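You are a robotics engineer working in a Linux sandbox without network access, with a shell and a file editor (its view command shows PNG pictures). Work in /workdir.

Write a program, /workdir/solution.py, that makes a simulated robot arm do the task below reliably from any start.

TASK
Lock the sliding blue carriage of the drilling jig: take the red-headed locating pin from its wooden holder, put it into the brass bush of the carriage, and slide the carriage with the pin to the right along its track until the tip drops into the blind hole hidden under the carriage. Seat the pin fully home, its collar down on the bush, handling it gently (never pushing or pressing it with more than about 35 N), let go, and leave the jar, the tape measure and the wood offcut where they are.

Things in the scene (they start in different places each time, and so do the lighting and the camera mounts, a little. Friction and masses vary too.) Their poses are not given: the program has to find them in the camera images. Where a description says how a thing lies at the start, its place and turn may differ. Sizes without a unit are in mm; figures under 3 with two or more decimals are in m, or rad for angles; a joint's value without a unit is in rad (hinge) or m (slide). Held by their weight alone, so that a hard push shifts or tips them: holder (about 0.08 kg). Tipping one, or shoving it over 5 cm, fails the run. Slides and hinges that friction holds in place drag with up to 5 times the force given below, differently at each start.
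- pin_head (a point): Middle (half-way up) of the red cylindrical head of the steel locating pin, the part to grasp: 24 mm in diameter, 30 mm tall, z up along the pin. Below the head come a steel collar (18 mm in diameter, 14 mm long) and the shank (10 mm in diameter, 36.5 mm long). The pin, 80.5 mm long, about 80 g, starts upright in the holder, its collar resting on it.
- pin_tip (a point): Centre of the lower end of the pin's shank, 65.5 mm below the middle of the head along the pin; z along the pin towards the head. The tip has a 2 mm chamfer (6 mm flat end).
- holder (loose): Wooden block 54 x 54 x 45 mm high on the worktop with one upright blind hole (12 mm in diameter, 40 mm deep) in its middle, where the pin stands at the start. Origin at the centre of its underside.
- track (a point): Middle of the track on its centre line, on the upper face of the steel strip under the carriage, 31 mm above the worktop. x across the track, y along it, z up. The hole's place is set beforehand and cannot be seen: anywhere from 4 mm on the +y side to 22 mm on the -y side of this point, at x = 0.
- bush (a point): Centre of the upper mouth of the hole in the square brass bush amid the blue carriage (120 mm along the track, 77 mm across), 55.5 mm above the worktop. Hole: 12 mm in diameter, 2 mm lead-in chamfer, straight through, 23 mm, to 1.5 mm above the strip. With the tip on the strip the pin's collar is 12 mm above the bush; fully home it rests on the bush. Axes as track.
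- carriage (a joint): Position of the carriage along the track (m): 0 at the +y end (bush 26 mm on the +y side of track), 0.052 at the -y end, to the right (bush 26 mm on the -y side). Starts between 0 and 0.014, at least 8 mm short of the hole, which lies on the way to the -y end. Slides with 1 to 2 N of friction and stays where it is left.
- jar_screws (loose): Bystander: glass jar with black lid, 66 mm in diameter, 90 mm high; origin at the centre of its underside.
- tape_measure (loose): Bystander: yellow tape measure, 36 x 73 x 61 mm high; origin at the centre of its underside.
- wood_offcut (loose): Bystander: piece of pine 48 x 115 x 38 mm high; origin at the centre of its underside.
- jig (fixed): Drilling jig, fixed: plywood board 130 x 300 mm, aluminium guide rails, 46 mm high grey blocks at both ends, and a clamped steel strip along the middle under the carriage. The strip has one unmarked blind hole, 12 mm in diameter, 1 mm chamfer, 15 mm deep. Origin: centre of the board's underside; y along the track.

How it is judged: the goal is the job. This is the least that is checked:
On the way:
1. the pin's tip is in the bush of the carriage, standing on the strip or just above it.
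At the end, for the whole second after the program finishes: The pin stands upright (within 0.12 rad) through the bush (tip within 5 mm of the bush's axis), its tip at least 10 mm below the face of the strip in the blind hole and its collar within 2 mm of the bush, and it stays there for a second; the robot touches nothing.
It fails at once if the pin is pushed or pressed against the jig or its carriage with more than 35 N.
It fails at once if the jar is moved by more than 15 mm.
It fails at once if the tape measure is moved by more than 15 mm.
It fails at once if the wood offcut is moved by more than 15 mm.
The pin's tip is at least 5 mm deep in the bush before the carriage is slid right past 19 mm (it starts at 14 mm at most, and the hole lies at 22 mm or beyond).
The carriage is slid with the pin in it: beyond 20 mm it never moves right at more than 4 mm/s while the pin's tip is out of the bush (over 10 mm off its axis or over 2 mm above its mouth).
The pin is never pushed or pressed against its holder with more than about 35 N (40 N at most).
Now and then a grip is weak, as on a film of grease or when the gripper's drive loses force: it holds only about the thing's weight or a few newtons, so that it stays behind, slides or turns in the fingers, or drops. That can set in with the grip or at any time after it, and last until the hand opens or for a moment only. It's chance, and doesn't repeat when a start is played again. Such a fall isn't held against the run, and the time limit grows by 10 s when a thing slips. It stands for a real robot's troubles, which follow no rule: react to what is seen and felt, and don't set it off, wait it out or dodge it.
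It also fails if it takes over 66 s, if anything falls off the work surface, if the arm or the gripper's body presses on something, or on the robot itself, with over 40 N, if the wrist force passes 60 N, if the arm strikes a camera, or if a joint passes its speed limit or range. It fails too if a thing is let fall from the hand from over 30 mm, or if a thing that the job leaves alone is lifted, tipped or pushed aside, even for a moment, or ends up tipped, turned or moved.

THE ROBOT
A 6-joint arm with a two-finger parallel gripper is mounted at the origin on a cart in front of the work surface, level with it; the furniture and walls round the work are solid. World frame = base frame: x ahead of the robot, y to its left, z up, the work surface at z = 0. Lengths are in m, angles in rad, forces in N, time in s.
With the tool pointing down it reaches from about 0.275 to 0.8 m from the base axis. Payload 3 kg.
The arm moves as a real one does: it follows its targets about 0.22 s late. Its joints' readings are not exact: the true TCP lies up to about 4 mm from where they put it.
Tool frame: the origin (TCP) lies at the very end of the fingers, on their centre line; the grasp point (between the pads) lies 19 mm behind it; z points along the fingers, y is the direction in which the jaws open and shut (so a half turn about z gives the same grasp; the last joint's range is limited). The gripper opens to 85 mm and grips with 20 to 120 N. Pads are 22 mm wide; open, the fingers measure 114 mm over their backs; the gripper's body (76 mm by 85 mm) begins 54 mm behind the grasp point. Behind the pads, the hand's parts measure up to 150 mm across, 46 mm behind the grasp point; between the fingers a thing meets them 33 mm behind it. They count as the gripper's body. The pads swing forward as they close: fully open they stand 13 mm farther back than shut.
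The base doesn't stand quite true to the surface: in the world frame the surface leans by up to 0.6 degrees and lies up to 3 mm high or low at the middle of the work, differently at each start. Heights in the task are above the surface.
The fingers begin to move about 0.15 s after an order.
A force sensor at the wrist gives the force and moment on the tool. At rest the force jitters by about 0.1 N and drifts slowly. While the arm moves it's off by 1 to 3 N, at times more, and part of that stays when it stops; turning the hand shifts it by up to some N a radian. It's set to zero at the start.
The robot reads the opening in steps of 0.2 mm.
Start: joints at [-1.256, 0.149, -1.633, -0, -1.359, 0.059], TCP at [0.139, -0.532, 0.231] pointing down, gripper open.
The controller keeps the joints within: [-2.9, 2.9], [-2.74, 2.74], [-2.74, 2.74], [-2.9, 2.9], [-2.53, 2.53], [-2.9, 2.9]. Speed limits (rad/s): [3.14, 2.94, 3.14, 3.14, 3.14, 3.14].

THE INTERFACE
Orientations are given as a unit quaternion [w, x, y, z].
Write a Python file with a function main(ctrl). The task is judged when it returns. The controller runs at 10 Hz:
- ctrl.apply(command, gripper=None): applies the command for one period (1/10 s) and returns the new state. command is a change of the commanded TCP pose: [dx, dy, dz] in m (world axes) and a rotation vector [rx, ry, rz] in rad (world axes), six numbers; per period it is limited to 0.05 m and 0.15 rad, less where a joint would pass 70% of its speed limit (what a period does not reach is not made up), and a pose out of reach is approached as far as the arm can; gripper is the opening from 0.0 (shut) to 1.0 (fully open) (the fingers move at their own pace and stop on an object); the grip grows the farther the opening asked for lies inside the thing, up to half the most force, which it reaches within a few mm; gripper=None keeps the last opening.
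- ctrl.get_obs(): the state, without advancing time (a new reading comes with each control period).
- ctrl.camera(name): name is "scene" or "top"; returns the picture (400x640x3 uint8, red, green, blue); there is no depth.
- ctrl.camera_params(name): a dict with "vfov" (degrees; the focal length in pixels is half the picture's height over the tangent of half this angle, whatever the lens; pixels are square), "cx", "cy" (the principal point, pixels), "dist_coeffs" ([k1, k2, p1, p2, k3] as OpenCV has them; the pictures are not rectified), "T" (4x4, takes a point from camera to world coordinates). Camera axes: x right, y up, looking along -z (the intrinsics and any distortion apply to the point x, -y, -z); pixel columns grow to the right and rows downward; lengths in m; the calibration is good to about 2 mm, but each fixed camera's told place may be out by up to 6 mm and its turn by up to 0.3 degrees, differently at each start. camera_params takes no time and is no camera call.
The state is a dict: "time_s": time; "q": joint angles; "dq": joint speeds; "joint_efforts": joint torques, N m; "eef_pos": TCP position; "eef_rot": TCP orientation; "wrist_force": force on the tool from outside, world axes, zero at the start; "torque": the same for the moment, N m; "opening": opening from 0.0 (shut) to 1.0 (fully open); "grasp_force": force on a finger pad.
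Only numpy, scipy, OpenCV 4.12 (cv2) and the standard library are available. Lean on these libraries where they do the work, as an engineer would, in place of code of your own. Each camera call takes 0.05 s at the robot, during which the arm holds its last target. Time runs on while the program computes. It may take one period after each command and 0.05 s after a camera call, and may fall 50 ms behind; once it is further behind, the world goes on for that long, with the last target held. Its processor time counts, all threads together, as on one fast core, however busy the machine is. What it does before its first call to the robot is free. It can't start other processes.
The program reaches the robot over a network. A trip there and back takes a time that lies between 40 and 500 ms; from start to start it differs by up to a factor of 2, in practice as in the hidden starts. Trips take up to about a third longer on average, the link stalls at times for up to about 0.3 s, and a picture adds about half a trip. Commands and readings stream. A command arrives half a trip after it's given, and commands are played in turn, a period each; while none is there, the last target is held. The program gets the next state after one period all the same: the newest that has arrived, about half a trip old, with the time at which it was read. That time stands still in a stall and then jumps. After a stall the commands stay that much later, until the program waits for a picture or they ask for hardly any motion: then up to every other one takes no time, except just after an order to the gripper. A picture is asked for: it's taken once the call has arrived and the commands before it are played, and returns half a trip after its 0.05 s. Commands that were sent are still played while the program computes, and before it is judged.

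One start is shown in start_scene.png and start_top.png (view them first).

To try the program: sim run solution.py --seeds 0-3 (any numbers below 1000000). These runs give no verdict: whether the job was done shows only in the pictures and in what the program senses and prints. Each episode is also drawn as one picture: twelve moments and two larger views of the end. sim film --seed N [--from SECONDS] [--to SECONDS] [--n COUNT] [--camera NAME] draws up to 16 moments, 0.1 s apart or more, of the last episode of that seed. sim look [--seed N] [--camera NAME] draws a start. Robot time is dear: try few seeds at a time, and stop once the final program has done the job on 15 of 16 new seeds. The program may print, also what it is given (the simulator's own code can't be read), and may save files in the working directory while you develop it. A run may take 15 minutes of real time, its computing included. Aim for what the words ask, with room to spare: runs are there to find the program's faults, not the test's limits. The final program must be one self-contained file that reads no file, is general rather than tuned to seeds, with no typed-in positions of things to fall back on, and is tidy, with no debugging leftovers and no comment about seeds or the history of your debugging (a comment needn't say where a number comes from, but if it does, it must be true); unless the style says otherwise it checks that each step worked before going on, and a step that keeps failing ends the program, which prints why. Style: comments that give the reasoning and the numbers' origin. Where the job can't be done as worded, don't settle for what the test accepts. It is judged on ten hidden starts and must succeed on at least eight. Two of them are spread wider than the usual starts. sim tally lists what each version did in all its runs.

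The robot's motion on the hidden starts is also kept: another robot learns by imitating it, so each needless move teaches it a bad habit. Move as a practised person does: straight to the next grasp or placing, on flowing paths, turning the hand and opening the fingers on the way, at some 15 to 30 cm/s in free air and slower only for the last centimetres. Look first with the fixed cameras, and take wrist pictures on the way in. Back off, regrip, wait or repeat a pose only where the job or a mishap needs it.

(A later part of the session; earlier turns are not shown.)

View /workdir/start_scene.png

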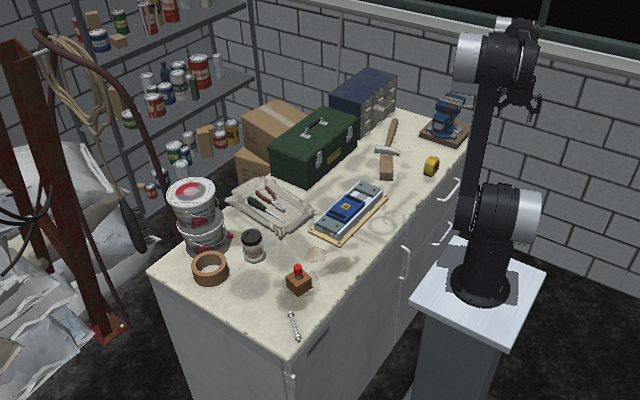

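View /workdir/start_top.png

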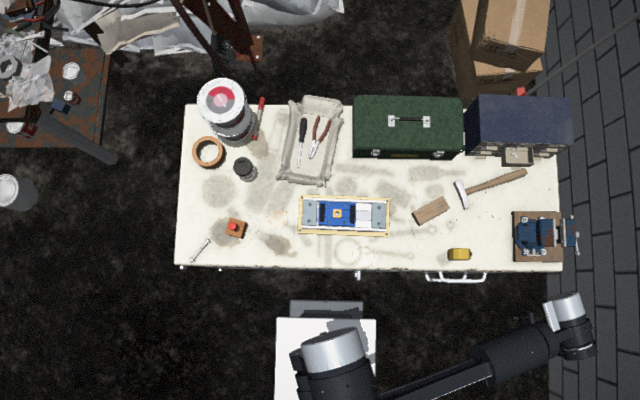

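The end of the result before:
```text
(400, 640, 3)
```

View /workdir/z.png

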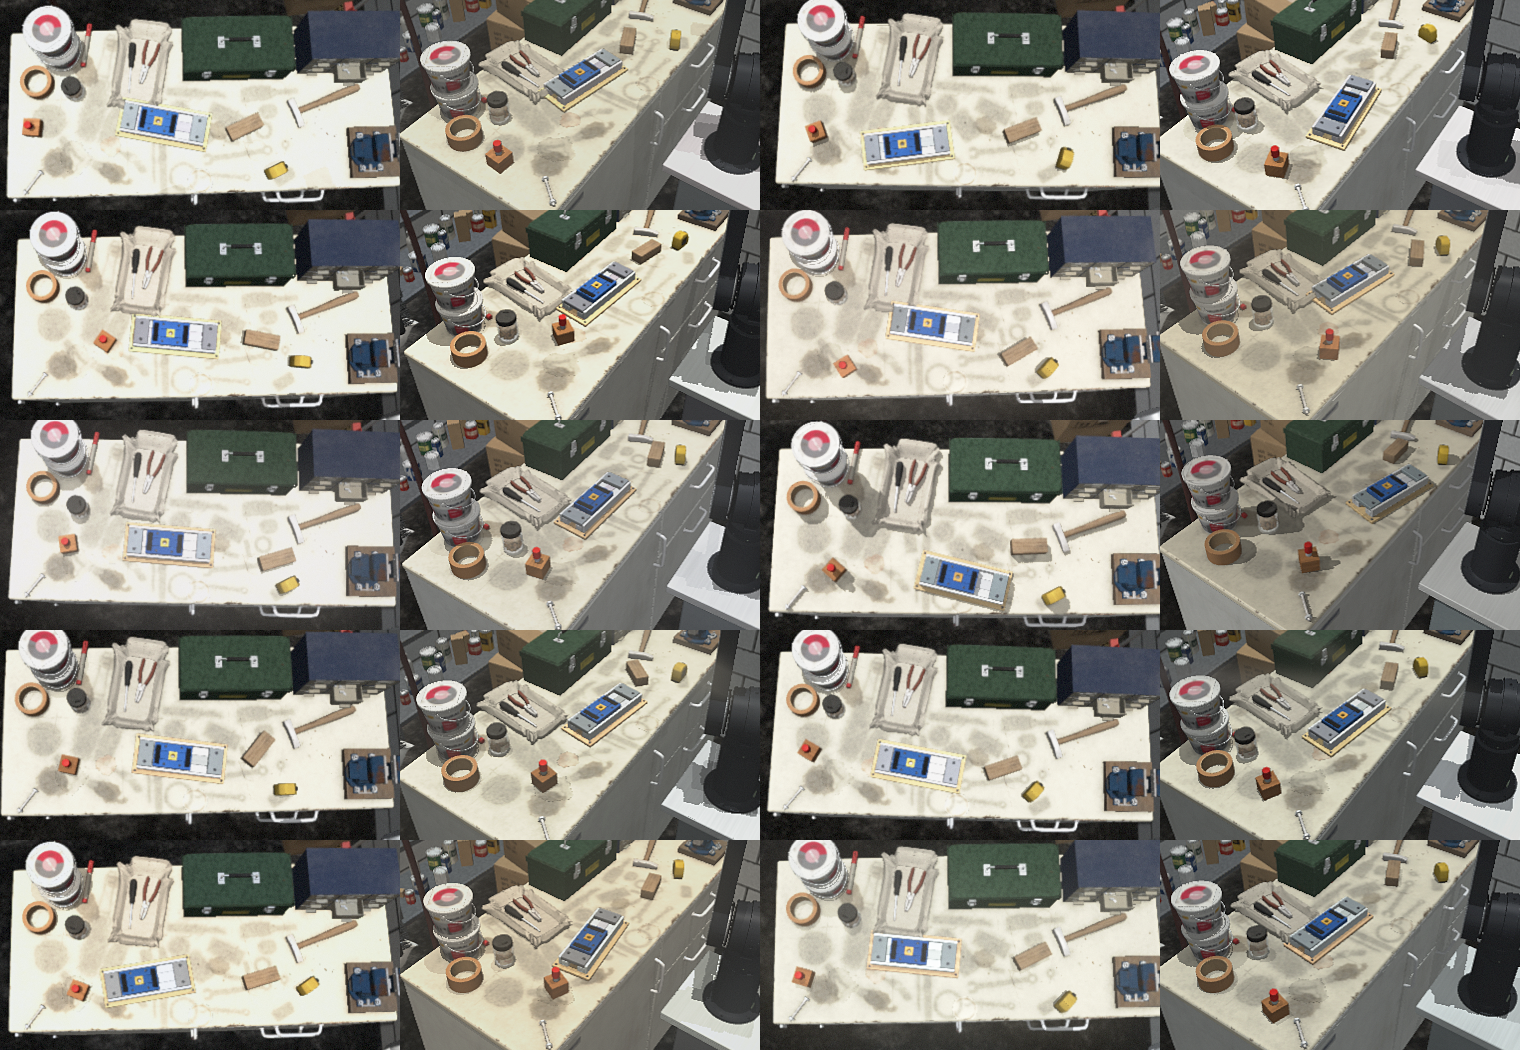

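```bash
cd /workdir; cat > vis0.py <<'E'
import numpy as np, cv2
class Cam:
    def __init__(s,p):
        f=200/np.tan(np.radians(p['vfov'])/2)
        s.K=np.array([[f,0,p['cx']],[0,f,p['cy']],[0,0,1.]]); s.d=np.asarray(p['dist_coeffs'],float)
        T=np.asarray(p['T']); s.R=T[:3,:3]*[1,-1,-1]; s.c=T[:3,3]
    def proj(s,P):
        P=np.asarray(P,float); q=(P-s.c)@s.R; x=q[...,:2]/q[...,2:]
        r2=(x**2).sum(-1,keepdims=True)
        return x*(1+s.d[0]*r2)*s.K[0,0]+s.K[:2,2]
    def back(s,uv,z):
        x=cv2.undistortPoints(np.array([[uv]],float),s.K,s.d).ravel()
        r=s.R@[x[0],x[1],1]; return s.c+r*(z-s.c[2])/r[2]
def blobs(m,lo,hi):
    n,l,st,c=cv2.connectedComponentsWithStats(m.astype(np.uint8))
    return [(c[i],st[i,4]) for i in range(1,n) if lo<=st[i,4]<=hi]
def red(im):
    f=im.astype(float); return (f[...,0]-np.maximum(f[...,1],f[...,2])-1.5*abs(f[...,1]-f[...,2]))/(f[...,0]+15)
def blue(im):
    f=im.astype(float); return (f[...,2]-f[...,0])/(f[...,2]+25)
def find(cams,ims,fn,th,lo,hi,z):
    c=[[ (cams[k].back(u,z[k]),a) for u,a in blobs(fn(ims[k])>th,lo,hi)] for k in (0,1)]
    pr=sorted([(np.linalg.norm(a[0][:2]-b[0][:2]),i,j) for i,a in enumerate(c[0]) for j,b in enumerate(c[1])])
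    return [(round(d,4),c[0][i],c[1][j]) for d,i,j in pr[:3]]
E
cat > t.py <<'E'
from vis0 import *
import pickle,glob
np.set_printoptions(precision=4,suppress=True)
out=[]
for f in sorted(glob.glob('d/g*.pkl')):
    D=pickle.load(open(f,'rb')); cams=[Cam(D['scene_p']),Cam(D['top_p'])]; ims=[D['scene'][0],D['top'][0]]
    for r in find(cams,ims,red,.35,20,200,(.075,.085)):print('red',r)
    b=find(cams,ims,blue,.4,250,2000,(.05,.054))
    for r in b:print('blue',r)
    row=[]
    for k in (0,1):
        c=b[0][1+k][0]; g=np.mgrid[.11:-.11:-.0005,.18:-.18:-.0005]
        P=np.stack([c[0]+g[0],c[1]+g[1],0*g[0]+.0555],-1); uv=cams[k].proj(P).astype('f')
        row.append(cv2.remap(ims[k],uv,None,cv2.INTER_CUBIC)[...,::-1])
    out.append(np.hstack(row))
cv2.imwrite('z.png',np.vstack(out))
E
python3 t.py
```

View /workdir/z.png

```text
red (np.float64(0.0097), (array([0.561 , 0.3153, 0.075 ]), np.int32(77)), (array([0.5707, 0.3169, 0.085 ]), np.int32(50)))
red (np.float64(0.0895), (array([0.8066, 0.3107, 0.075 ]), np.int32(39)), (array([0.8839, 0.3559, 0.085 ]), np.int32(163)))
red (np.float64(0.095), (array([0.8066, 0.3107, 0.075 ]), np.int32(39)), (array([0.8474, 0.2249, 0.085 ]), np.int32(65)))
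blue (np.float64(0.0151), (array([ 0.509 , -0.0241,  0.05  ]), np.int32(272)), (array([ 0.5237, -0.0276,  0.054 ]), np.int32(569)))
red (np.float64(0.0061), (array([0.4762, 0.2298, 0.075 ]), np.int32(76)), (array([0.4701, 0.2297, 0.085 ]), np.int32(52)))
red (np.float64(0.0716), (array([0.8147, 0.3178, 0.075 ]), np.int32(96)), (array([0.8702, 0.363 , 0.085 ]), np.int32(184)))
red (np.float64(0.0887), (array([0.8147, 0.3178, 0.075 ]), np.int32(96)), (array([0.8359, 0.2316, 0.085 ]), np.int32(63)))
blue (np.float64(0.0121), (array([ 0.4287, -0.013 ,  0.05  ]), np.int32(462)), (array([ 0.429 , -0.0251,  0.054 ]), np.int32(599)))
```

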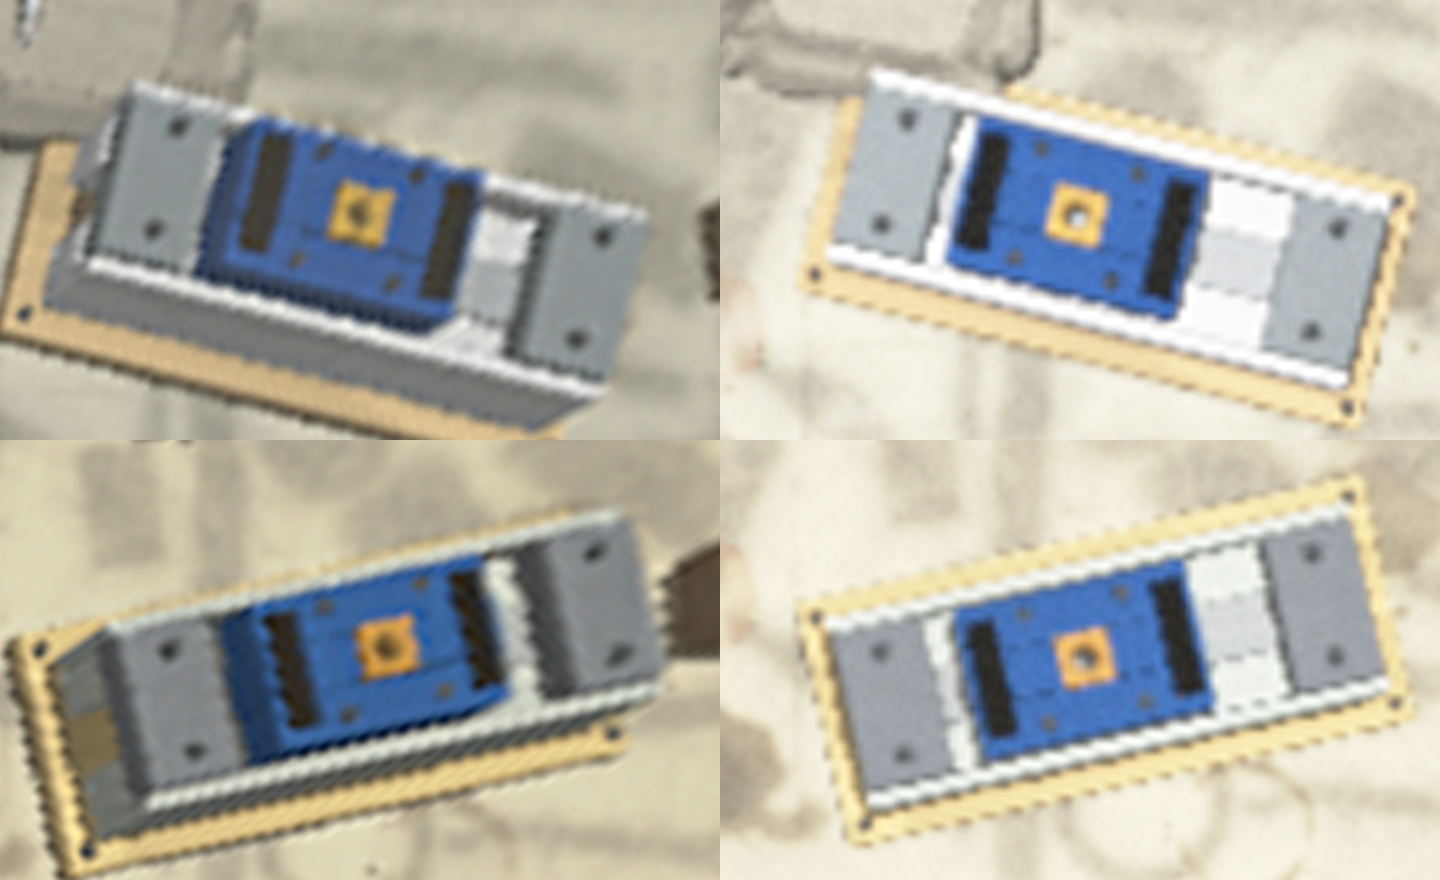

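```bash
cd /workdir; cat vis0.py > ex1.py; cat >> ex1.py <<'E'
import pickle,time
from scipy.spatial.transform import Rotation as Rot
def brass(cam,im,c):
    g=np.mgrid[-.024:.0241:.001,-.024:.0241:.001]
    for i in range(3):
        P=np.stack([c[0]+g[0],c[1]+g[1],0*g[0]+.0555],-1)
        r=cv2.remap(im,cam.proj(P).astype('f'),None,cv2.INTER_LINEAR).astype(float)
        w=np.clip(r[...,0]-r[...,2]+30,0,70)*(np.hypot(*g)<.024); c=(P*w[...,None]).sum((0,1))/w.sum()
    return c
def main(ctrl):
    L=[];PIC=[]
    cams=[Cam(ctrl.camera_params(n)) for n in('scene','top')]; ims=[ctrl.camera(n) for n in('scene','top')]
    r=find(cams,ims,red,.35,20,200,(.075,.085))[0]; b=find(cams,ims,blue,.4,250,2000,(.05,.054))[0]
    head=(r[1][0]+r[2][0])/2; bs=[brass(cams[k],ims[k],b[1+k][0]) for k in(0,1)]; bush=np.mean(bs,0); print(r,bs)
    o=ctrl.get_obs(); S={'p':o['eef_pos'].copy(),'yaw':0}
    R=Rot.from_quat(o['eef_rot'],scalar_first=True).as_matrix(); S['yaw']=np.arctan2(-R[1,1],-R[0,1])
    def step(p,yaw,g=None):
        o=ctrl.apply(np.r_[p-S['p'],0,0,yaw-S['yaw']],g); S['p']=np.array(p);S['yaw']=yaw;L.append((S['p'],yaw,g,o));return o
    def go(p,yaw,T,g=None,polar=False):
        p0=S['p'].copy();y0=S['yaw'];n=int(T*10);p=np.array(p)
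        for i in range(1,n+1):
            s=i/n;s=s**3*(10-15*s+6*s*s);q=p0+(p-p0)*s
            if polar:
                a0,a1=np.arctan2(p0[1],p0[0]),np.arctan2(p[1],p[0]);rr=np.hypot(*p0[:2])*(1-s)+np.hypot(*p[:2])*s;a=a0+(a1-a0)*s
                q=np.array([rr*np.cos(a),rr*np.sin(a),p0[2]+(p[2]-p0[2])*s**3])
            step(q,y0+(yaw-y0)*s,g)
    def hold(n,g=None):
        for i in range(n):o=step(S['p'],S['yaw'],g)
    def pic(tag,top=False):
        hold(4); PIC.append((tag,ctrl.camera('scene'),ctrl.camera('top') if top else None,S['p'],S['yaw'],ctrl.get_obs()))
    v=head-cams[0].c; ya=np.arctan2(v[1],v[0])+np.pi/2
    go([*head[:2],.125],ya,4,.65,True); pic('h125',True)
    go([*head[:2],.1],ya,.7); pic('h100')
    go([*head[:2],.058],ya,1); pic('h58')
    hold(12,.2); pic('closed')
    go([*head[:2],.15],ya,1.5); pic('lift')
    v=bush-cams[0].c; yb=np.arctan2(v[1],v[0])+np.pi/2
    go([*bush[:2],.125],yb,2.5); pic('bush',True)
    go([*bush[:2],.125],np.pi/2,1.2); pic('bush90')
    go([bush[0]+.022,bush[1],.114],np.pi/2,1); hold(5); f0=L[-1][3]['wrist_force']
    for i in range(70):
        o=step(S['p']-[0,0,.0003],S['yaw'])
        if (o['wrist_force']-f0)[2]>6:break
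    hold(10); pic('touch')
    for i in range(10): step(S['p']+[0,.0003,0],S['yaw'])
    hold(5)
    go([*bush[:2],.115],np.pi/2,1); pic('end')
    pickle.dump(dict(L=L,PIC=PIC,ims=ims,par=[ctrl.camera_params(n) for n in('scene','top')],head=head,bush=bush),open('d/ex1.pkl','wb'))
E
sim run ex1.py --seeds 1; cat > t.py <<'E'
from vis0 import *
import pickle
np.set_printoptions(precision=4,suppress=True,linewidth=200)
D=pickle.load(open('d/ex1.pkl','rb')); cam=Cam(D['par'][0]); out=[]
for tag,s,t,p,y,o in D['PIC']:
    u=cam.proj(o['eef_pos']); x0,y0=int(u[0])-40,int(u[1])-45
    im=cv2.resize(s[y0:y0+80,x0:x0+80,::-1],None,fx=6,fy=6,interpolation=cv2.INTER_CUBIC)
    cv2.circle(im,(int((u[0]-x0+.5)*6),int((u[1]-y0+.5)*6)),3,(0,255,0),-1); cv2.putText(im,tag,(5,20),0,.7,(0,255,0),2); out.append(im)
cv2.imwrite('z.png',np.vstack([np.hstack(out[i:i+3]) for i in(0,3,6)]))
for p,y,g,o in D['L']: print('%.2f'%o['time_s'],p*1000,(o['eef_pos']-p)*1000,o['wrist_force'].round(1),'%.1f %.1f'%(o['opening']*85,o['grasp_force']))
E
python3 t.py | sed 's/\(\.[0-9][0-9]\)[0-9]*/\1/g; s/  */ /g'
```

View /workdir/z.png

```text
seed 1: ran (30.46 s)
  peaks (forces smoothed over 0.04 s; joint_speed as a share of its limit): {'wrist_N': 27.31, 'joint_speed': 0.45}
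  printed:
    (np.float64(0.0059), (array([0.47621761, 0.22981086, 0.075     ]), np.int32(76)), (array([0.47033056, 0.22982791, 0.085     ]), np.int32(51))) [array([ 0.43495945, -0.0262694 ,  0.0555    ]), array([ 0.4301329 , -0.02723857,  0.0555    ])]
seed 1 drawn, picture: /workdir/pics/film_3_1.png
1 run
0.61 [ 139.24 -531.8 230.73] [-0.13 -0.07 0.01] [-0. 0. -0.2] 85.0 0.0
0.69 [ 140.18 -531.52 230.73] [-1.07 -0.33 0.01] [-0. -0. 0.] 85.0 0.0
0.80 [ 142.61 -530.81 230.73] [-3.49 -1.04 0.01] [0. 0. 0.] 85.0 0.0
0.91 [ 147.08 -529.48 230.73] [-7.96 -2.38 0.00] [ 0. 0.1 -0.1] 73.0 0.0
1.00 [ 154.02 -527.31 230.72] [-14.93 -4.55 0.03] [-0. 0. 0.2] 60.0 0.0
1.09 [ 163.76 -524.11 230.72] [-24.33 -7.66 0.02] [-0.5 0.2 0.1] 55.2 0.0
1.21 [ 176.48 -519.62 230.72] [-33.23 -11.13 0.01] [-0.1 0.2 -0.5] 55.2 0.0
1.31 [ 192.23 -513.56 230.70] [-42.89 -15.53 0.04 ] [-0.6 0.4 1. ] 55.2 0.0
1.42 [ 210.96 -505.62 230.67] [-52.26 -20.72 0.24] [ 0.4 -0.1 -0.1] 55.2 0.0
1.47 [ 232.48 -495.45 230.61 ] [-68.52 -29.34 0.77] [ 0.1 0.7 -0.7] 55.2 0.0
1.62 [ 256.48 -482.71 230.48] [-73.03 -35.71 2.13] [-1.3 1.4 -1.1] 55.2 0.0
1.71 [ 282.52 -467.08 230.27] [-84.40 -45.63 2.58] [-1. -0.6 -0.6] 55.2 0.0
1.82 [ 310.07 -448.27 229.91] [-92.11 -55.43 2.61] [-0. 1. 0.8] 55.2 0.0
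1.91 [ 338.51 -426.07 229.35] [-101.05 -68.03 3.06] [0.4 0.6 1.1] 55.2 0.0
2.00 [ 367.14 -400.38 228.52] [-108.05 -81.91 3.78] [-0.2 0.1 -0.7] 55.2 0.0
2.12 [ 395.25 -371.21 227.34] [-106.17 -92.40 4.64] [-0.8 0.6 -0.6] 55.2 0.0
2.21 [ 422.09 -338.71 225.73] [-108.13 -107.12 5.88] [ 1.2 1.8 -0.9] 55.2 0.0
2.30 [ 446.99 -303.19 223.60] [-107.41 -122.13 7.45 ] [1.5 0.3 0.4] 55.2 0.0
2.41 [ 469.34 -265.09 220.88] [ -98.94 -132.60 9.21] [ 0.4 -1.3 1. ] 55.2 0.0
2.51 [ 488.63 -224.95 217.51 ] [ -90.55 -143.52 11.34] [-0.1 1.3 1.1] 55.2 0.0
2.61 [ 504.50 -183.45 213.44 ] [ -79.95 -152.56 13.73] [-0. 0.2 2.1] 55.2 0.0
2.71 [ 516.76 -141.29 208.66] [ -67.71 -159.25 16.28 ] [ 0.7 -2.4 0.8] 55.2 0.0
2.80 [525.36 -99.22 203.20] [ -56.06 -166.60 19.21] [-0.1 -0.8 2.2] 55.2 0.0
2.91 [530.45 -57.97 197.10] [ -40.48 -164.67 21.60] [ 0. -0.7 -0.2] 55.2 0.0
3.00 [532.30 -18.23 190.47] [ -27.92 -166.61 24.49] [-1.1 -0.6 -0.3] 55.2 0.0
3.09 [531.32 19.40 183.42] [ -15.52 -165.91 27.36] [ 0.1 0. -2.1] 55.2 0.0
3.21 [527.99 54.43 176.12] [ -1.95 -152.18 28.93] [ 2. -0.3 -2.9] 55.2 0.0
3.30 [522.87 86.46 168.75] [ 7.96 -146.67 31.63] [ 0.5 1.3 -1. ] 55.2 0.0
3.42 [516.53 115.22 161.49] [ 16.65 -129.43 32.76] [2.1 0.4 1.4] 55.2 0.0
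3.51 [509.53 140.54 154.55] [ 22.92 -120.56 34.84] [-1.5 0.3 1. ] 55.2 0.0
3.60 [502.39 162.37 148.10] [ 27.27 -110.34 35.32] [ 0.2 0.1 -1.9] 55.2 0.0
3.69 [495.56 180.73 142.32] [ 29.64 -99.17 34.41] [-0.9 -0.1 -1.2] 55.2 0.0
3.81 [489.38 195.73 137.33 ] [ 28.62 -80.49 31.00] [ 0.7 -0.1 0. ] 55.2 0.0
3.88 [484.13 207.56 133.21] [ 29.32 -75.15 30.55] [-0.5 0.8 -1.5] 55.2 0.0
4.01 [479.94 216.46 130.01] [ 24.14 -54.27 25.26 ] [-0.5 1.2 -1.3] 55.2 0.0
4.10 [476.87 222.72 127.69 ] [ 20.96 -43.63 22.32] [-0.3 0.7 -0.2] 55.2 0.0
4.20 [474.87 226.70 126.18] [ 16.80 -32.29 18.85 ] [-0.1 0. 0.3] 55.2 0.0
4.30 [473.76 228.86 125.36] [ 12.49 -22.57 14.12] [ 1.1 0.6 -0.1] 55.2 0.0
4.41 [473.33 229.69 125.04] [ 7.78 -14.18 8.63] [-0.2 0.6 0.9] 55.2 0.0
4.51 [473.27 229.81 125. ] [ 4.50 -8.38 5.02] [0.2 0.7 0.2] 55.2 0.0
4.62 [473.27 229.81 125. ] [ 2.22 -4.21 2.73 ] [0.3 0.3 0.2] 55.2 0.0
4.70 [473.27 229.81 125. ] [ 1.24 -2.36 1.78] [ 0.4 -0.1 -0.4] 55.2 0.0
4.81 [473.27 229.81 125. ] [ 0.56 -1.12 1.12] [0.3 0.4 0.2] 55.2 0.0
4.92 [473.27 229.81 125. ] [ 0.33 -0.64 0.86] [0.3 0.2 0.1] 55.2 0.0
5.58 [473.27 229.81 124.41] [ 0.05 -0.27 1.13] [0.2 0.3 0.3] 55.2 0.0
5.66 [473.27 229.81 121.38] [ 0.06 -0.26 4.18] [0.2 0.2 0.4] 55.2 0.0
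5.78 [473.27 229.81 115.80] [ 0.06 -0.23 9.72] [0.2 0.3 0.3] 55.2 0.0
5.88 [473.27 229.81 109.19] [ 0.09 -0.24 15.85] [0.1 0.2 0.2] 55.2 0.0
5.98 [473.27 229.81 103.61] [ 0.19 -0.17 19.76] [-0.7 -0.2 0.2] 55.2 0.0
6.08 [473.27 229.81 100.58] [ 0.23 -0.15 19.47] [ 0.6 -0.3 0.9] 55.2 0.0
6.18 [473.27 229.81 100. ] [ 0.11 -0.22 14.29] [0.2 0.4 0.3] 55.2 0.0
6.29 [473.27 229.81 100. ] [-0.04 -0.30 8.23] [ 0.4 0.2 -0.2] 55.2 0.0
6.38 [473.27 229.81 100. ] [-0.15 -0.35 4.35] [-0.2 0.4 -0.3] 55.2 0.0
6.48 [473.27 229.81 100. ] [-0.11 -0.34 2.05 ] [ 0.4 0.2 -0.4] 55.2 0.0
6.58 [473.27 229.81 100. ] [ 0.00 -0.28 1.21] [0.3 0.3 0.1] 55.2 0.0
6.96 [473.27 229.81 99.64] [ 0.08 -0.23 1.02] [0.3 0.5 0.1] 55.2 0.0
7.09 [473.27 229.81 97.56] [ 0.07 -0.24 3.03] [0.5 0.3 0.1] 55.2 0.0
7.20 [473.27 229.81 93.15] [ 0.08 -0.24 7.39 ] [0.3 0.3 0.1] 55.2 0.0
7.30 [473.27 229.81 86.66] [ 0.12 -0.20 13.46] [ 0.2 -0. 0. ] 55.2 0.0
7.38 [473.27 229.81 79. ] [ 0.17 -0.18 20.10] [-0.1 0.1 0.5] 55.2 0.0
7.47 [473.27 229.81 71.33] [ 0.21 -0.15 24.88] [0.2 0.2 1. ] 55.2 0.0
7.59 [473.27 229.81 64.84] [ 0.17 -0.16 25.46] [-0.1 0.2 -0. ] 55.2 0.0
7.68 [473.27 229.81 60.43] [ 0.12 -0.21 23.82 ] [ 0.2 -0.8 0.5] 55.2 0.0
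7.79 [473.27 229.81 58.35] [ 0.02 -0.29 18.10] [-0.4 -0.4 0.9] 55.2 0.0
7.88 [473.27 229.81 58. ] [-0.04 -0.32 12.81] [ 0.2 0.5 -0.2] 55.2 0.0
7.98 [473.27 229.81 58. ] [-0.12 -0.36 6.90] [0.1 0.2 0.6] 55.2 0.0
8.09 [473.27 229.81 58. ] [-0.12 -0.34 3.22] [0. 0.4 0. ] 55.2 0.0
8.19 [473.27 229.81 58. ] [-0.05 -0.31 1.65] [ 0.2 0.7 -0.1] 55.2 0.0
8.28 [473.27 229.81 58. ] [ 0.09 -0.22 1.16] [-0. 0.5 0.2] 55.2 0.0
8.66 [473.27 229.81 58. ] [ 0.08 -0.23 0.65] [0. 0.2 0.1] 55.2 0.0
8.78 [473.27 229.81 58. ] [ 0.10 -0.25 0.63] [0.1 0.3 0. ] 55.2 0.0
8.88 [473.27 229.81 58. ] [ 0.06 -0.25 0.57] [0.1 0.3 0.3] 55.2 0.0
8.94 [473.27 229.81 58. ] [ 0.07 -0.24 0.58] [-0. 0.2 0.2] 47.1 0.0
9.08 [473.27 229.81 58. ] [ 0.06 -0.25 0.57] [-0.3 -0.1 1.1] 25.9 0.6
9.18 [473.27 229.81 58. ] [ 0.15 -0.18 0.68] [0.1 0.4 9.9] 22.4 58.7
9.28 [473.27 229.81 58. ] [ 0.14 -0.20 0.67 ] [-0. 0.5 9.9] 22.4 58.7
9.38 [473.27 229.81 58. ] [ 0.15 -0.21 0.68] [-0. 0.2 10. ] 22.4 58.7
9.47 [473.27 229.81 58. ] [ 0.17 -0.20 0.70] [ 0. 0.4 10.1] 22.4 58.7
9.56 [473.27 229.81 58. ] [ 0.16 -0.21 0.68 ] [ 0.1 0.4 10. ] 22.4 58.7
9.68 [473.27 229.81 58. ] [ 0.13 -0.21 0.68] [ 0.1 0.5 10. ] 22.4 58.7
9.74 [473.27 229.81 58. ] [ 0.13 -0.21 0.65] [ 0. 0.4 10.2] 22.4 58.7
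9.88 [473.27 229.81 58. ] [ 0.15 -0.19 0.68] [ 0. 0.4 10. ] 22.4 58.7
9.98 [473.27 229.81 58. ] [ 0.15 -0.21 0.68] [ 0. 0.5 10. ] 22.4 58.7
10.07 [473.27 229.81 58. ] [ 0.14 -0.19 0.68] [ 0. 0.4 10. ] 22.4 58.7
10.18 [473.27 229.81 58. ] [ 0.16 -0.19 0.68 ] [-0. 0.5 10. ] 22.4 58.7
10.59 [473.27 229.81 58.24] [ 0.16 -0.20 0.44] [-0.1 0.4 10. ] 22.4 58.7
10.70 [473.27 229.81 59.76] [ 0.15 -0.21 -1.08 ] [ 0. 0.4 10.1] 22.4 58.7
10.79 [473.27 229.81 63.32] [ 0.13 -0.21 -4.64 ] [ 0.1 0.4 10.1] 22.4 58.7
10.88 [473.27 229.81 69.21] [ 0.14 -0.20 -10.52] [ 0.2 0.3 10. ] 22.4 58.7
11.00 [473.27 229.81 77.30] [ 0.17 -0.19 -18.60] [ 0. 0.3 10. ] 22.4 58.7
11.08 [473.27 229.81 87.20] [ 0.17 -0.20 -28.50] [-0.1 0.5 10.2] 22.4 58.7
11.18 [473.27 229.81 98.26 ] [ -1.33 -1.04 -38.83] [ 1. 0.9 -1. ] 22.4 58.7
11.29 [473.27 229.81 109.73 ] [ -4.20 -2.65 -44.75 ] [-0.2 0.6 -1.5] 22.4 58.7
11.39 [473.27 229.81 120.79] [ -2.99 -1.96 -45.00] [ 0.5 -0.3 -2. ] 22.4 58.7
11.49 [473.27 229.81 130.69] [ -1.13 -0.91 -42.28] [ 0.2 -0.1 -1.5] 22.4 58.7
11.58 [473.27 229.81 138.78] [ -0.30 -0.44 -39.25] [-0.5 0.5 -0.8] 22.4 58.7
11.69 [473.27 229.81 144.67] [ 0.03 -0.24 -32.69] [-0.4 0.2 -1.7] 22.4 58.7
11.77 [473.27 229.81 148.23] [ 0.14 -0.21 -28.20] [ 0.4 0.2 -0.3] 22.4 58.7
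11.87 [473.27 229.81 149.75] [ 0.24 -0.15 -20.06] [-0.4 0.4 -0.1] 22.4 58.7
11.99 [473.27 229.81 150. ] [ 0.26 -0.15 -10.74] [ 0.8 -0.5 -0.9] 22.4 58.7
12.09 [473.27 229.81 150. ] [ 0.18 -0.17 -5.50] [ 0.8 0.4 -1.3] 22.4 58.7
12.19 [473.27 229.81 150. ] [ 0.13 -0.17 -2.28] [-0.1 0.6 -0.5] 22.4 58.7
12.28 [473.27 229.81 150. ] [ 0.06 -0.23 -0.93] [ 0.2 0.4 -0.9] 22.4 58.7
12.40 [473.27 229.81 150. ] [-0.03 -0.27 -0.10] [ 0.2 0. -0.7] 22.4 58.7
12.80 [473.24 229.66 149.98] [ 0.04 -0.12 0.47] [ 0.1 0.4 -0.6] 22.4 58.7
12.89 [473.08 228.65 149.88] [0.20 0.88 0.62] [ 0.1 0.3 -0.7] 22.4 58.7
12.98 [472.69 226.14 149.64 ] [0.64 3.41 0.89] [ 0.2 0.3 -0.7] 22.4 58.7
13.08 [471.98 221.67 149.20 ] [1.35 7.90 1.43] [ 0. 0.5 -0.7] 22.4 58.7
13.18 [470.91 214.95 148.55 ] [ 2.52 14.67 2.54] [ 0.1 0.5 -0.7] 22.4 58.7
13.29 [469.47 205.89 147.66] [ 4.23 23.88 4.64] [ 0.4 0.7 -0.9] 22.4 58.7
13.38 [467.66 194.50 146.55] [ 6.01 34.55 6.82] [ 0.5 1.4 -0.3] 22.4 58.7
13.49 [465.51 180.93 145.23] [ 5.80 41.05 6.40] [-0.8 0.2 -0.8] 22.4 58.7
13.59 [463.05 165.44 143.72] [ 6.20 47.51 5.99] [-0.4 -0.3 -1.4] 22.4 58.7
13.68 [460.34 148.37 142.06 ] [ 8.28 56.19 6.48] [ 0.5 0.1 -0.9] 22.4 58.7
13.80 [457.44 130.12 140.28] [ 9.30 59.16 6.65 ] [ 0.6 -0.7 -1.1] 22.4 58.7
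13.88 [454.43 111.14 138.43] [10.63 66.41 7.29] [ 1.1 -0.6 -0.6] 22.4 58.7
13.97 [451.38 91.92 136.56] [11.84 72.70 7.89] [ 0.1 1.2 -0.7] 22.4 58.7
14.09 [448.37 72.94 134.71] [11.66 70.49 7.69] [ 0.7 0.7 -0.4] 22.4 58.7
14.19 [445.47 54.69 132.93 ] [11.70 70.63 7.72] [ 1.9 -0.5 1.3] 22.4 58.7
14.29 [442.76 37.61 131.27] [11.48 69.07 7.60] [0.1 0.8 0.1] 22.4 58.7
14.38 [440.30 22.13 129.76] [11.19 67.33 7.48] [-0. 0.1 0.4] 22.4 58.7
14.47 [438.15 8.56 128.44] [10.86 65.41 7.30] [-0.1 2.3 -1.2] 22.4 58.7
14.58 [436.34 -2.82 127.33] [ 9.30 55.94 6.40] [-0.4 1.3 -1.2] 22.4 58.7
14.68 [434.90 -11.89 126.44 ] [ 8.03 48.40 5.68] [ 0.3 -0.1 -0.9] 22.4 58.7
14.78 [433.83 -18.60 125.79 ] [ 6.63 40.02 4.89 ] [ 0.8 -0.5 -1.1] 22.4 58.7
14.88 [433.12 -23.08 125.35 ] [ 5.19 31.31 4.03] [ 0.6 -0.3 0.4] 22.4 58.7
14.97 [432.73 -25.59 125.11] [ 4.02 23.66 3.24] [ 0.2 -0.2 -0.6] 22.4 58.7
15.09 [432.57 -26.59 125.01] [ 2.56 14.53 2.19] [ 0.1 -0.5 -0.3] 22.4 58.7
15.18 [432.54 -26.75 125. ] [1.63 8.86 1.55] [ 0.1 -0.1 -1.5] 22.4 58.7
15.30 [432.54 -26.75 125. ] [0.80 3.99 1.01] [-0.2 0.6 -1.3] 22.4 58.7
15.39 [432.54 -26.75 125. ] [0.46 1.79 0.81] [ 0.4 -0. -0.6] 22.4 58.7
15.48 [432.54 -26.75 125. ] [0.26 0.71 0.67] [ 0.2 -0.1 -0.7] 22.4 58.7
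15.53 [432.54 -26.75 125. ] [0.20 0.39 0.64] [ 0.1 0.3 -0.9] 22.4 58.7
16.28 [432.54 -26.75 125. ] [ 0.06 -0.25 0.56] [ 0. 0.1 -1. ] 22.4 58.7
16.38 [432.54 -26.75 125. ] [ 0.05 -0.23 0.56] [-0. 0.2 -0.7] 22.4 58.7
16.48 [432.54 -26.75 125. ] [ 0.06 -0.24 0.57] [-0.2 0.1 -0.9] 22.4 58.7
16.60 [432.54 -26.75 125. ] [ 0.06 -0.26 0.57] [-0. 0.3 -1. ] 22.4 58.7
16.69 [432.54 -26.75 125. ] [ 0.06 -0.24 0.55] [ 0.5 0.1 -0.6] 22.4 58.7
16.79 [432.54 -26.75 125. ] [ 0.05 -0.26 0.55] [ 0.1 0.3 -0.9] 22.4 58.7
16.88 [432.54 -26.75 125. ] [ 0.07 -0.25 0.56] [ 0.4 0.3 -0.5] 22.4 58.7
16.99 [432.54 -26.75 125. ] [ 0.06 -0.24 0.56] [-0.4 0.5 0.1] 22.4 58.7
17.09 [432.54 -26.75 125. ] [ 0.06 -0.22 0.56] [ 0.2 0.6 -1.1] 22.4 58.7
17.19 [432.54 -26.75 125. ] [ 0.06 -0.25 0.56] [ 0.3 1.5 -2.2] 22.4 58.7
17.29 [432.54 -26.75 125. ] [ 0.06 -0.24 0.55] [ 0.7 0.1 -1.1] 22.4 58.7
17.39 [432.54 -26.75 125. ] [ 0.08 -0.25 0.57] [ 0.1 -0.3 -2. ] 22.4 58.7
17.48 [432.54 -26.75 125. ] [ 0.05 -0.24 0.56] [ 0.9 0.7 -1.2] 22.4 58.7
17.57 [432.54 -26.75 125. ] [ 0.05 -0.25 0.55] [ 0.1 0.9 -1. ] 22.4 58.7
17.69 [432.54 -26.75 125. ] [ 0.06 -0.25 0.57] [ 0.4 1.2 -1. ] 22.4 58.7
17.80 [432.54 -26.75 125. ] [ 0.05 -0.25 0.55 ] [ 0.2 1. -0.8] 22.4 58.7
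18.20 [432.73 -26.75 124.90] [-0.11 -0.24 0.67] [ 0.3 0.9 -0.7] 22.4 58.7
18.30 [433.82 -26.75 124.36] [-1.20 -0.24 1.19] [ 0.3 0.9 -0.8] 22.4 58.7
18.40 [436.13 -26.75 123.20] [-3.50 -0.26 2.38 ] [ 0.3 0.8 -0.8] 22.4 58.7
18.51 [439.52 -26.75 121.50] [-6.92 -0.25 4.04] [ 0.2 0.7 -0.7] 22.4 58.7
18.60 [443.54 -26.75 119.5 ] [-10.66 -0.24 6.07] [-0. 0.9 -0.7] 22.4 58.7
18.71 [447.56 -26.75 117.49] [-14.00 -0.23 7.47] [ 0.4 0.1 -0.3] 22.4 58.7
18.80 [450.95 -26.75 115.79] [-16.04 -0.22 7.13] [ 0. 0.8 -0.7] 22.4 58.7
18.91 [453.27 -26.75 114.63] [-13.56 -0.16 6.52] [ 0.3 0.2 -0.8] 22.4 58.7
19.00 [454.35 -26.75 114.09] [-10.56 -0.12 5.38] [-0. 0.9 -1.2] 22.4 58.7
19.11 [454.54 -26.75 114. ] [-6.67 -0.04 3.45] [ 0.1 0.5 -1.3] 22.4 58.7
19.20 [454.54 -26.75 114. ] [-3.97 -0.02 2.09] [-0. 0.5 -0.7] 22.4 58.7
19.28 [454.54 -26.75 114. ] [-2.22 -0.00 1.28] [ 0.7 0.6 -1.2] 22.4 58.7
19.40 [454.54 -26.75 114. ] [-0.90 -0.33 0.73] [ 0.6 0.3 -1.1] 22.4 58.7
19.49 [454.54 -26.75 114. ] [-0.42 -0.54 0.64] [ 0.3 0.5 -0.8] 22.4 58.7
19.58 [454.54 -26.75 114. ] [-0.20 -0.56 0.61 ] [ 0.2 0.5 -0.9] 22.4 58.7
19.70 [454.54 -26.75 113.7 ] [-0.05 -0.55 0.92] [ 0.1 0.4 -0.8] 22.4 58.7
19.81 [454.54 -26.75 113.4 ] [-0.00 -0.54 1.20] [ 0.2 0.3 -0.8] 22.4 58.7
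19.90 [454.54 -26.75 113.1 ] [ 0.02 -0.56 1.48] [ 0. 0.5 -1. ] 22.4 58.7
20.00 [454.54 -26.75 112.8 ] [ 0.10 -0.56 1.67] [ 0.1 0.6 -0.9] 22.4 58.7
20.09 [454.54 -26.75 112.5 ] [ 0.18 -0.56 1.79] [ 0.1 0.6 -1. ] 22.4 58.7
20.20 [454.54 -26.75 112.2 ] [ 0.32 -0.56 1.92] [ 0.1 0.8 -0.6] 22.4 58.7
20.30 [454.54 -26.75 111.9 ] [ 0.47 -0.55 2.05] [ 0. 0.5 -1.1] 22.4 58.7
20.40 [454.54 -26.75 111.6 ] [ 0.60 -0.56 2.15 ] [-0. 0.5 -1. ] 22.4 58.7
20.50 [454.54 -26.75 111.3 ] [ 0.74 -0.55 2.26] [ 0.2 0.6 -1. ] 22.4 58.7
20.61 [454.54 -26.75 111. ] [ 0.88 -0.55 2.37] [ 0.1 0.3 -0.9] 22.4 58.7
20.70 [454.54 -26.75 110.7 ] [ 1.03 -0.55 2.51] [ 0.3 0.5 -0.6] 22.4 58.7
20.80 [454.54 -26.75 110.4 ] [ 1.18 -0.55 2.64] [ 0.1 0.3 -0.8] 22.4 58.7
20.90 [454.54 -26.75 110.1 ] [ 1.30 -0.53 2.75] [ 0.1 0.1 -0.9] 22.4 58.7
21.00 [454.54 -26.75 109.8 ] [ 1.44 -0.53 2.85] [ 0.1 0.6 -0.7] 22.4 58.7
21.11 [454.54 -26.75 109.5 ] [ 1.62 -0.53 2.96] [ 0.2 0.4 -0.8] 22.4 58.7
21.20 [454.54 -26.75 109.2 ] [ 1.72 -0.54 3.09] [ 0.4 0.6 -0.8] 22.4 58.7
21.30 [454.54 -26.75 108.9 ] [ 1.02 -0.54 2.51] [ 0.3 0.7 -0.7] 22.4 58.7
21.40 [454.54 -26.75 108.6 ] [ 0.40 -0.57 1.99 ] [ 0. 0.5 -0.7] 22.4 58.7
21.51 [454.54 -26.75 108.3 ] [ 0.27 -0.57 1.85] [ 0. 0.7 -0.9] 22.4 58.7
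21.60 [454.54 -26.75 108. ] [ 0.19 -0.55 1.81] [ 0.1 0.5 -0.7] 22.4 58.7
21.68 [454.54 -26.75 107.7 ] [ 0.16 -0.57 1.86] [ 0.2 0.7 -0.6] 22.4 58.7
21.77 [454.54 -26.75 107.4 ] [ 0.10 -0.56 1.85 ] [ 0.2 0.6 -0.6] 22.4 58.7
21.90 [454.54 -26.75 107.1 ] [ 0.07 -0.55 1.72] [ 0.1 0.7 -0.5] 22.4 58.7
21.99 [454.54 -26.75 106.8 ] [ 0.08 -0.56 1.76] [ 0.1 0.6 -0.7] 22.4 58.7
22.10 [454.54 -26.75 106.5 ] [ 0.05 -0.55 1.71 ] [ 0.3 0.8 -0.7] 22.4 58.7
22.20 [454.54 -26.75 106.2 ] [ 0.05 -0.55 1.71] [ 0.2 0.6 -0.6] 22.4 58.7
22.27 [454.54 -26.75 105.9 ] [ 0.03 -0.56 1.79] [ 0.5 0.6 -0.7] 22.4 58.7
22.40 [454.54 -26.75 105.6 ] [ 0.05 -0.55 1.72] [ 0.1 0.8 -0.6] 22.4 58.7
22.51 [454.54 -26.75 105.3 ] [ 0.04 -0.55 1.66] [ 0.2 0.5 -0.6] 22.4 58.7
22.59 [454.54 -26.75 105. ] [ 0.05 -0.55 1.74] [ 0.3 0.8 -0.4] 22.4 58.7
22.69 [454.54 -26.75 104.7 ] [ 0.03 -0.55 1.72] [ 0.3 0.5 -0.4] 22.4 58.7
22.79 [454.54 -26.75 104.4 ] [ 0.05 -0.55 1.72] [ 0.3 0.7 -0.6] 22.4 58.7
22.89 [454.54 -26.75 104.1 ] [ 0.04 -0.55 1.73] [ 0.5 0.9 -0.6] 22.4 58.7
23.01 [454.54 -26.75 103.8 ] [ 0.06 -0.57 1.70] [ 0.4 0.8 -0.4] 22.4 58.7
23.11 [454.54 -26.75 103.5 ] [ 0.06 -0.55 1.69] [ 0.1 1. -0.7] 22.4 58.7
23.20 [454.54 -26.75 103.2 ] [ 0.04 -0.56 1.70] [ 0.4 0.9 -0.6] 22.4 58.7
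23.31 [454.54 -26.75 102.9 ] [ 0.03 -0.55 1.66] [ 0.3 0.7 -0.5] 22.4 58.7
23.40 [454.54 -26.75 102.6 ] [ 0.04 -0.55 1.70] [ 0.3 0.6 -0.6] 22.4 58.7
23.49 [454.54 -26.75 102.3 ] [ 0.04 -0.55 1.72] [ 0.4 0.5 -0.7] 22.4 58.7
23.59 [454.54 -26.75 102. ] [ 0.03 -0.56 1.73] [ 0.2 0.8 -0.5] 22.4 58.7
23.68 [454.54 -26.75 101.7 ] [ 0.04 -0.30 1.76] [ 0.3 0.9 -0.8] 22.4 58.7
23.81 [454.54 -26.75 101.4 ] [0.08 0.03 1.68] [ 0.4 0.5 -0.7] 22.4 58.7
23.90 [454.54 -26.75 101.1 ] [0.11 0.03 1.77] [0.1 0.6 2.3] 22.4 58.8
24.00 [454.54 -26.75 100.8 ] [0.23 0.04 2.02] [-0.3 1.1 5. ] 22.4 59.1
24.10 [454.54 -26.75 100.5 ] [0.34 0.04 2.24] [-1.1 0.7 8.6] 22.4 59.5
24.20 [454.54 -26.75 100.5 ] [0.42 0.01 2.18] [-1.5 0.8 11.6] 22.4 59.8
24.30 [454.54 -26.75 100.5 ] [0.54 0.02 2.14 ] [-1.8 0.8 14.5] 22.4 60.1
24.38 [454.54 -26.75 100.5 ] [0.59 0.01 2.08] [-2.2 1. 16.4] 22.4 60.3
24.51 [454.54 -26.75 100.5 ] [ 0.75 -0.18 2.07] [-2.1 2.3 17.2] 22.4 60.6
24.60 [454.54 -26.75 100.5 ] [ 0.77 -0.17 2.07] [-2.4 2.2 17.6] 22.4 60.6
24.71 [454.54 -26.75 100.5 ] [ 0.77 -0.17 2.06 ] [-2.4 2.2 17.6] 22.4 60.6
24.80 [454.54 -26.75 100.5 ] [ 0.77 -0.16 2.07] [-2.4 2.3 17.8] 22.4 60.6
24.90 [454.54 -26.75 100.5 ] [ 0.76 -0.17 2.06] [-2.4 2.3 17.7] 22.4 60.6
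25.00 [454.54 -26.75 100.5 ] [ 0.78 -0.16 2.06] [-2.3 2.2 17.9] 22.4 60.6
25.10 [454.54 -26.75 100.5 ] [ 0.77 -0.16 2.06] [-2.3 2.2 17.8] 22.4 60.6
25.21 [454.54 -26.75 100.5 ] [ 0.77 -0.18 2.05] [-2.3 2.2 17.9] 22.4 60.6
25.30 [454.54 -26.75 100.5 ] [ 0.78 -0.17 2.07] [-2.4 2.2 17.9] 22.4 60.6
25.40 [454.54 -26.75 100.5 ] [ 0.78 -0.18 2.06] [-2.3 2.2 17.9] 22.4 60.6
25.51 [454.54 -26.75 100.5 ] [ 0.78 -0.17 2.07] [-2.2 2.4 17.9] 22.4 60.6
25.91 [454.54 -26.45 100.5 ] [ 0.78 -0.46 2.07] [-2.3 2.2 17.8] 22.4 60.6
26.00 [454.54 -26.15 100.5 ] [ 0.77 -0.77 2.04] [-2.3 2.3 17.9] 22.4 60.6
26.11 [454.54 -25.85 100.5 ] [ 0.76 -1.07 2.04] [-2.4 2.2 17.9] 22.4 60.6
26.20 [454.54 -25.55 100.5 ] [ 0.79 -1.37 2.07] [-2.3 2.3 17.9] 22.4 60.6
26.27 [454.54 -25.25 100.5 ] [ 0.76 -1.66 2.06] [-2.2 2.3 17.9] 22.4 60.6
26.41 [454.54 -24.95 100.5 ] [ 0.79 -1.78 2.07] [-2.6 -0.7 17.5] 22.4 60.7
26.51 [454.54 -24.65 100.5 ] [ 0.83 -1.99 2.10] [-2.7 -0.8 16. ] 22.4 60.7
26.61 [454.54 -24.35 100.5 ] [ 0.85 -2.08 2.09] [-1.6 -1.1 15.3] 22.4 60.6
26.71 [454.54 -24.05 100.5 ] [ 0.88 -2.14 2.10] [-1.4 -1.8 15.5] 22.4 60.6
26.80 [454.54 -23.75 100.5 ] [ 1.05 -2.19 2.11] [-1.6 -2. 15.5] 22.4 60.6
26.80 [454.54 -23.75 100.5 ] [ 1.05 -2.19 2.11] [-1.6 -2. 15.5] 22.4 60.6
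27.00 [454.54 -23.75 100.5 ] [ 1.19 -1.62 2.11 ] [-0.7 -2.3 14.9] 22.4 60.5
27.11 [454.54 -23.75 100.5 ] [ 1.22 -1.33 2.10] [-0.5 -2.1 14.8] 22.4 60.5
27.20 [454.54 -23.75 100.5 ] [ 1.25 -1.17 2.12 ] [-0.3 -2.5 14.7] 22.4 60.5
27.31 [454.54 -23.75 100.5 ] [ 1.22 -1.10 2.09] [-0.2 -2.5 14.5] 22.4 60.5
27.40 [454.35 -23.77 100.62] [ 1.42 -1.05 1.98] [-0.2 -2.4 14.5] 22.4 60.5
27.49 [453.27 -23.92 101.33] [ 2.52 -0.90 1.27] [-0.4 -2.4 14.5] 22.4 60.5
27.59 [450.95 -24.24 102.86] [ 4.84 -0.59 -0.25] [-0.2 -2.5 14.5] 22.4 60.5
27.69 [447.56 -24.70 105.10] [ 8.24 -0.13 -2.47] [-0.3 -2.4 14.6] 22.4 60.5
27.81 [443.54 -25.25 107.75 ] [12.20 0.41 -5.17] [-0.2 -2.4 17.4] 22.4 60.7
27.90 [439.52 -25.80 110.39] [15.91 0.95 -8.03] [ 1.6 -1.7 29.7] 22.4 62.0
28.01 [436.13 -26.26 112.63] [ 17.86 1.44 -10.08] [ 4. 0.7 16.5] 22.4 60.6
28.11 [433.82 -26.58 114.16] [ 16.95 1.72 -11.33] [2.2 1. 4.5] 22.4 59.4
28.21 [432.73 -26.72 114.87] [ 12.43 1.77 -11.16] [ 3.4 1.2 -3. ] 22.2 58.8
28.30 [432.54 -26.75 115. ] [ 8.77 1.71 -8.07 ] [ 0.6 0.3 -1.1] 22.2 59.0
28.38 [432.54 -26.75 115. ] [ 5.50 1.67 -4.98] [ 0.1 -0. -0.8] 22.2 59.0
28.51 [432.54 -26.75 115. ] [ 2.92 1.62 -1.58] [ 0.9 0.7 -0.2] 22.2 59.0
28.61 [432.54 -26.75 115. ] [ 1.58 1.44 -0.23] [ 0.4 0.4 -0.7] 22.2 59.0
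28.71 [432.54 -26.75 115. ] [0.86 0.64 0.26] [ 0.1 0.6 -1. ] 22.2 59.0
```

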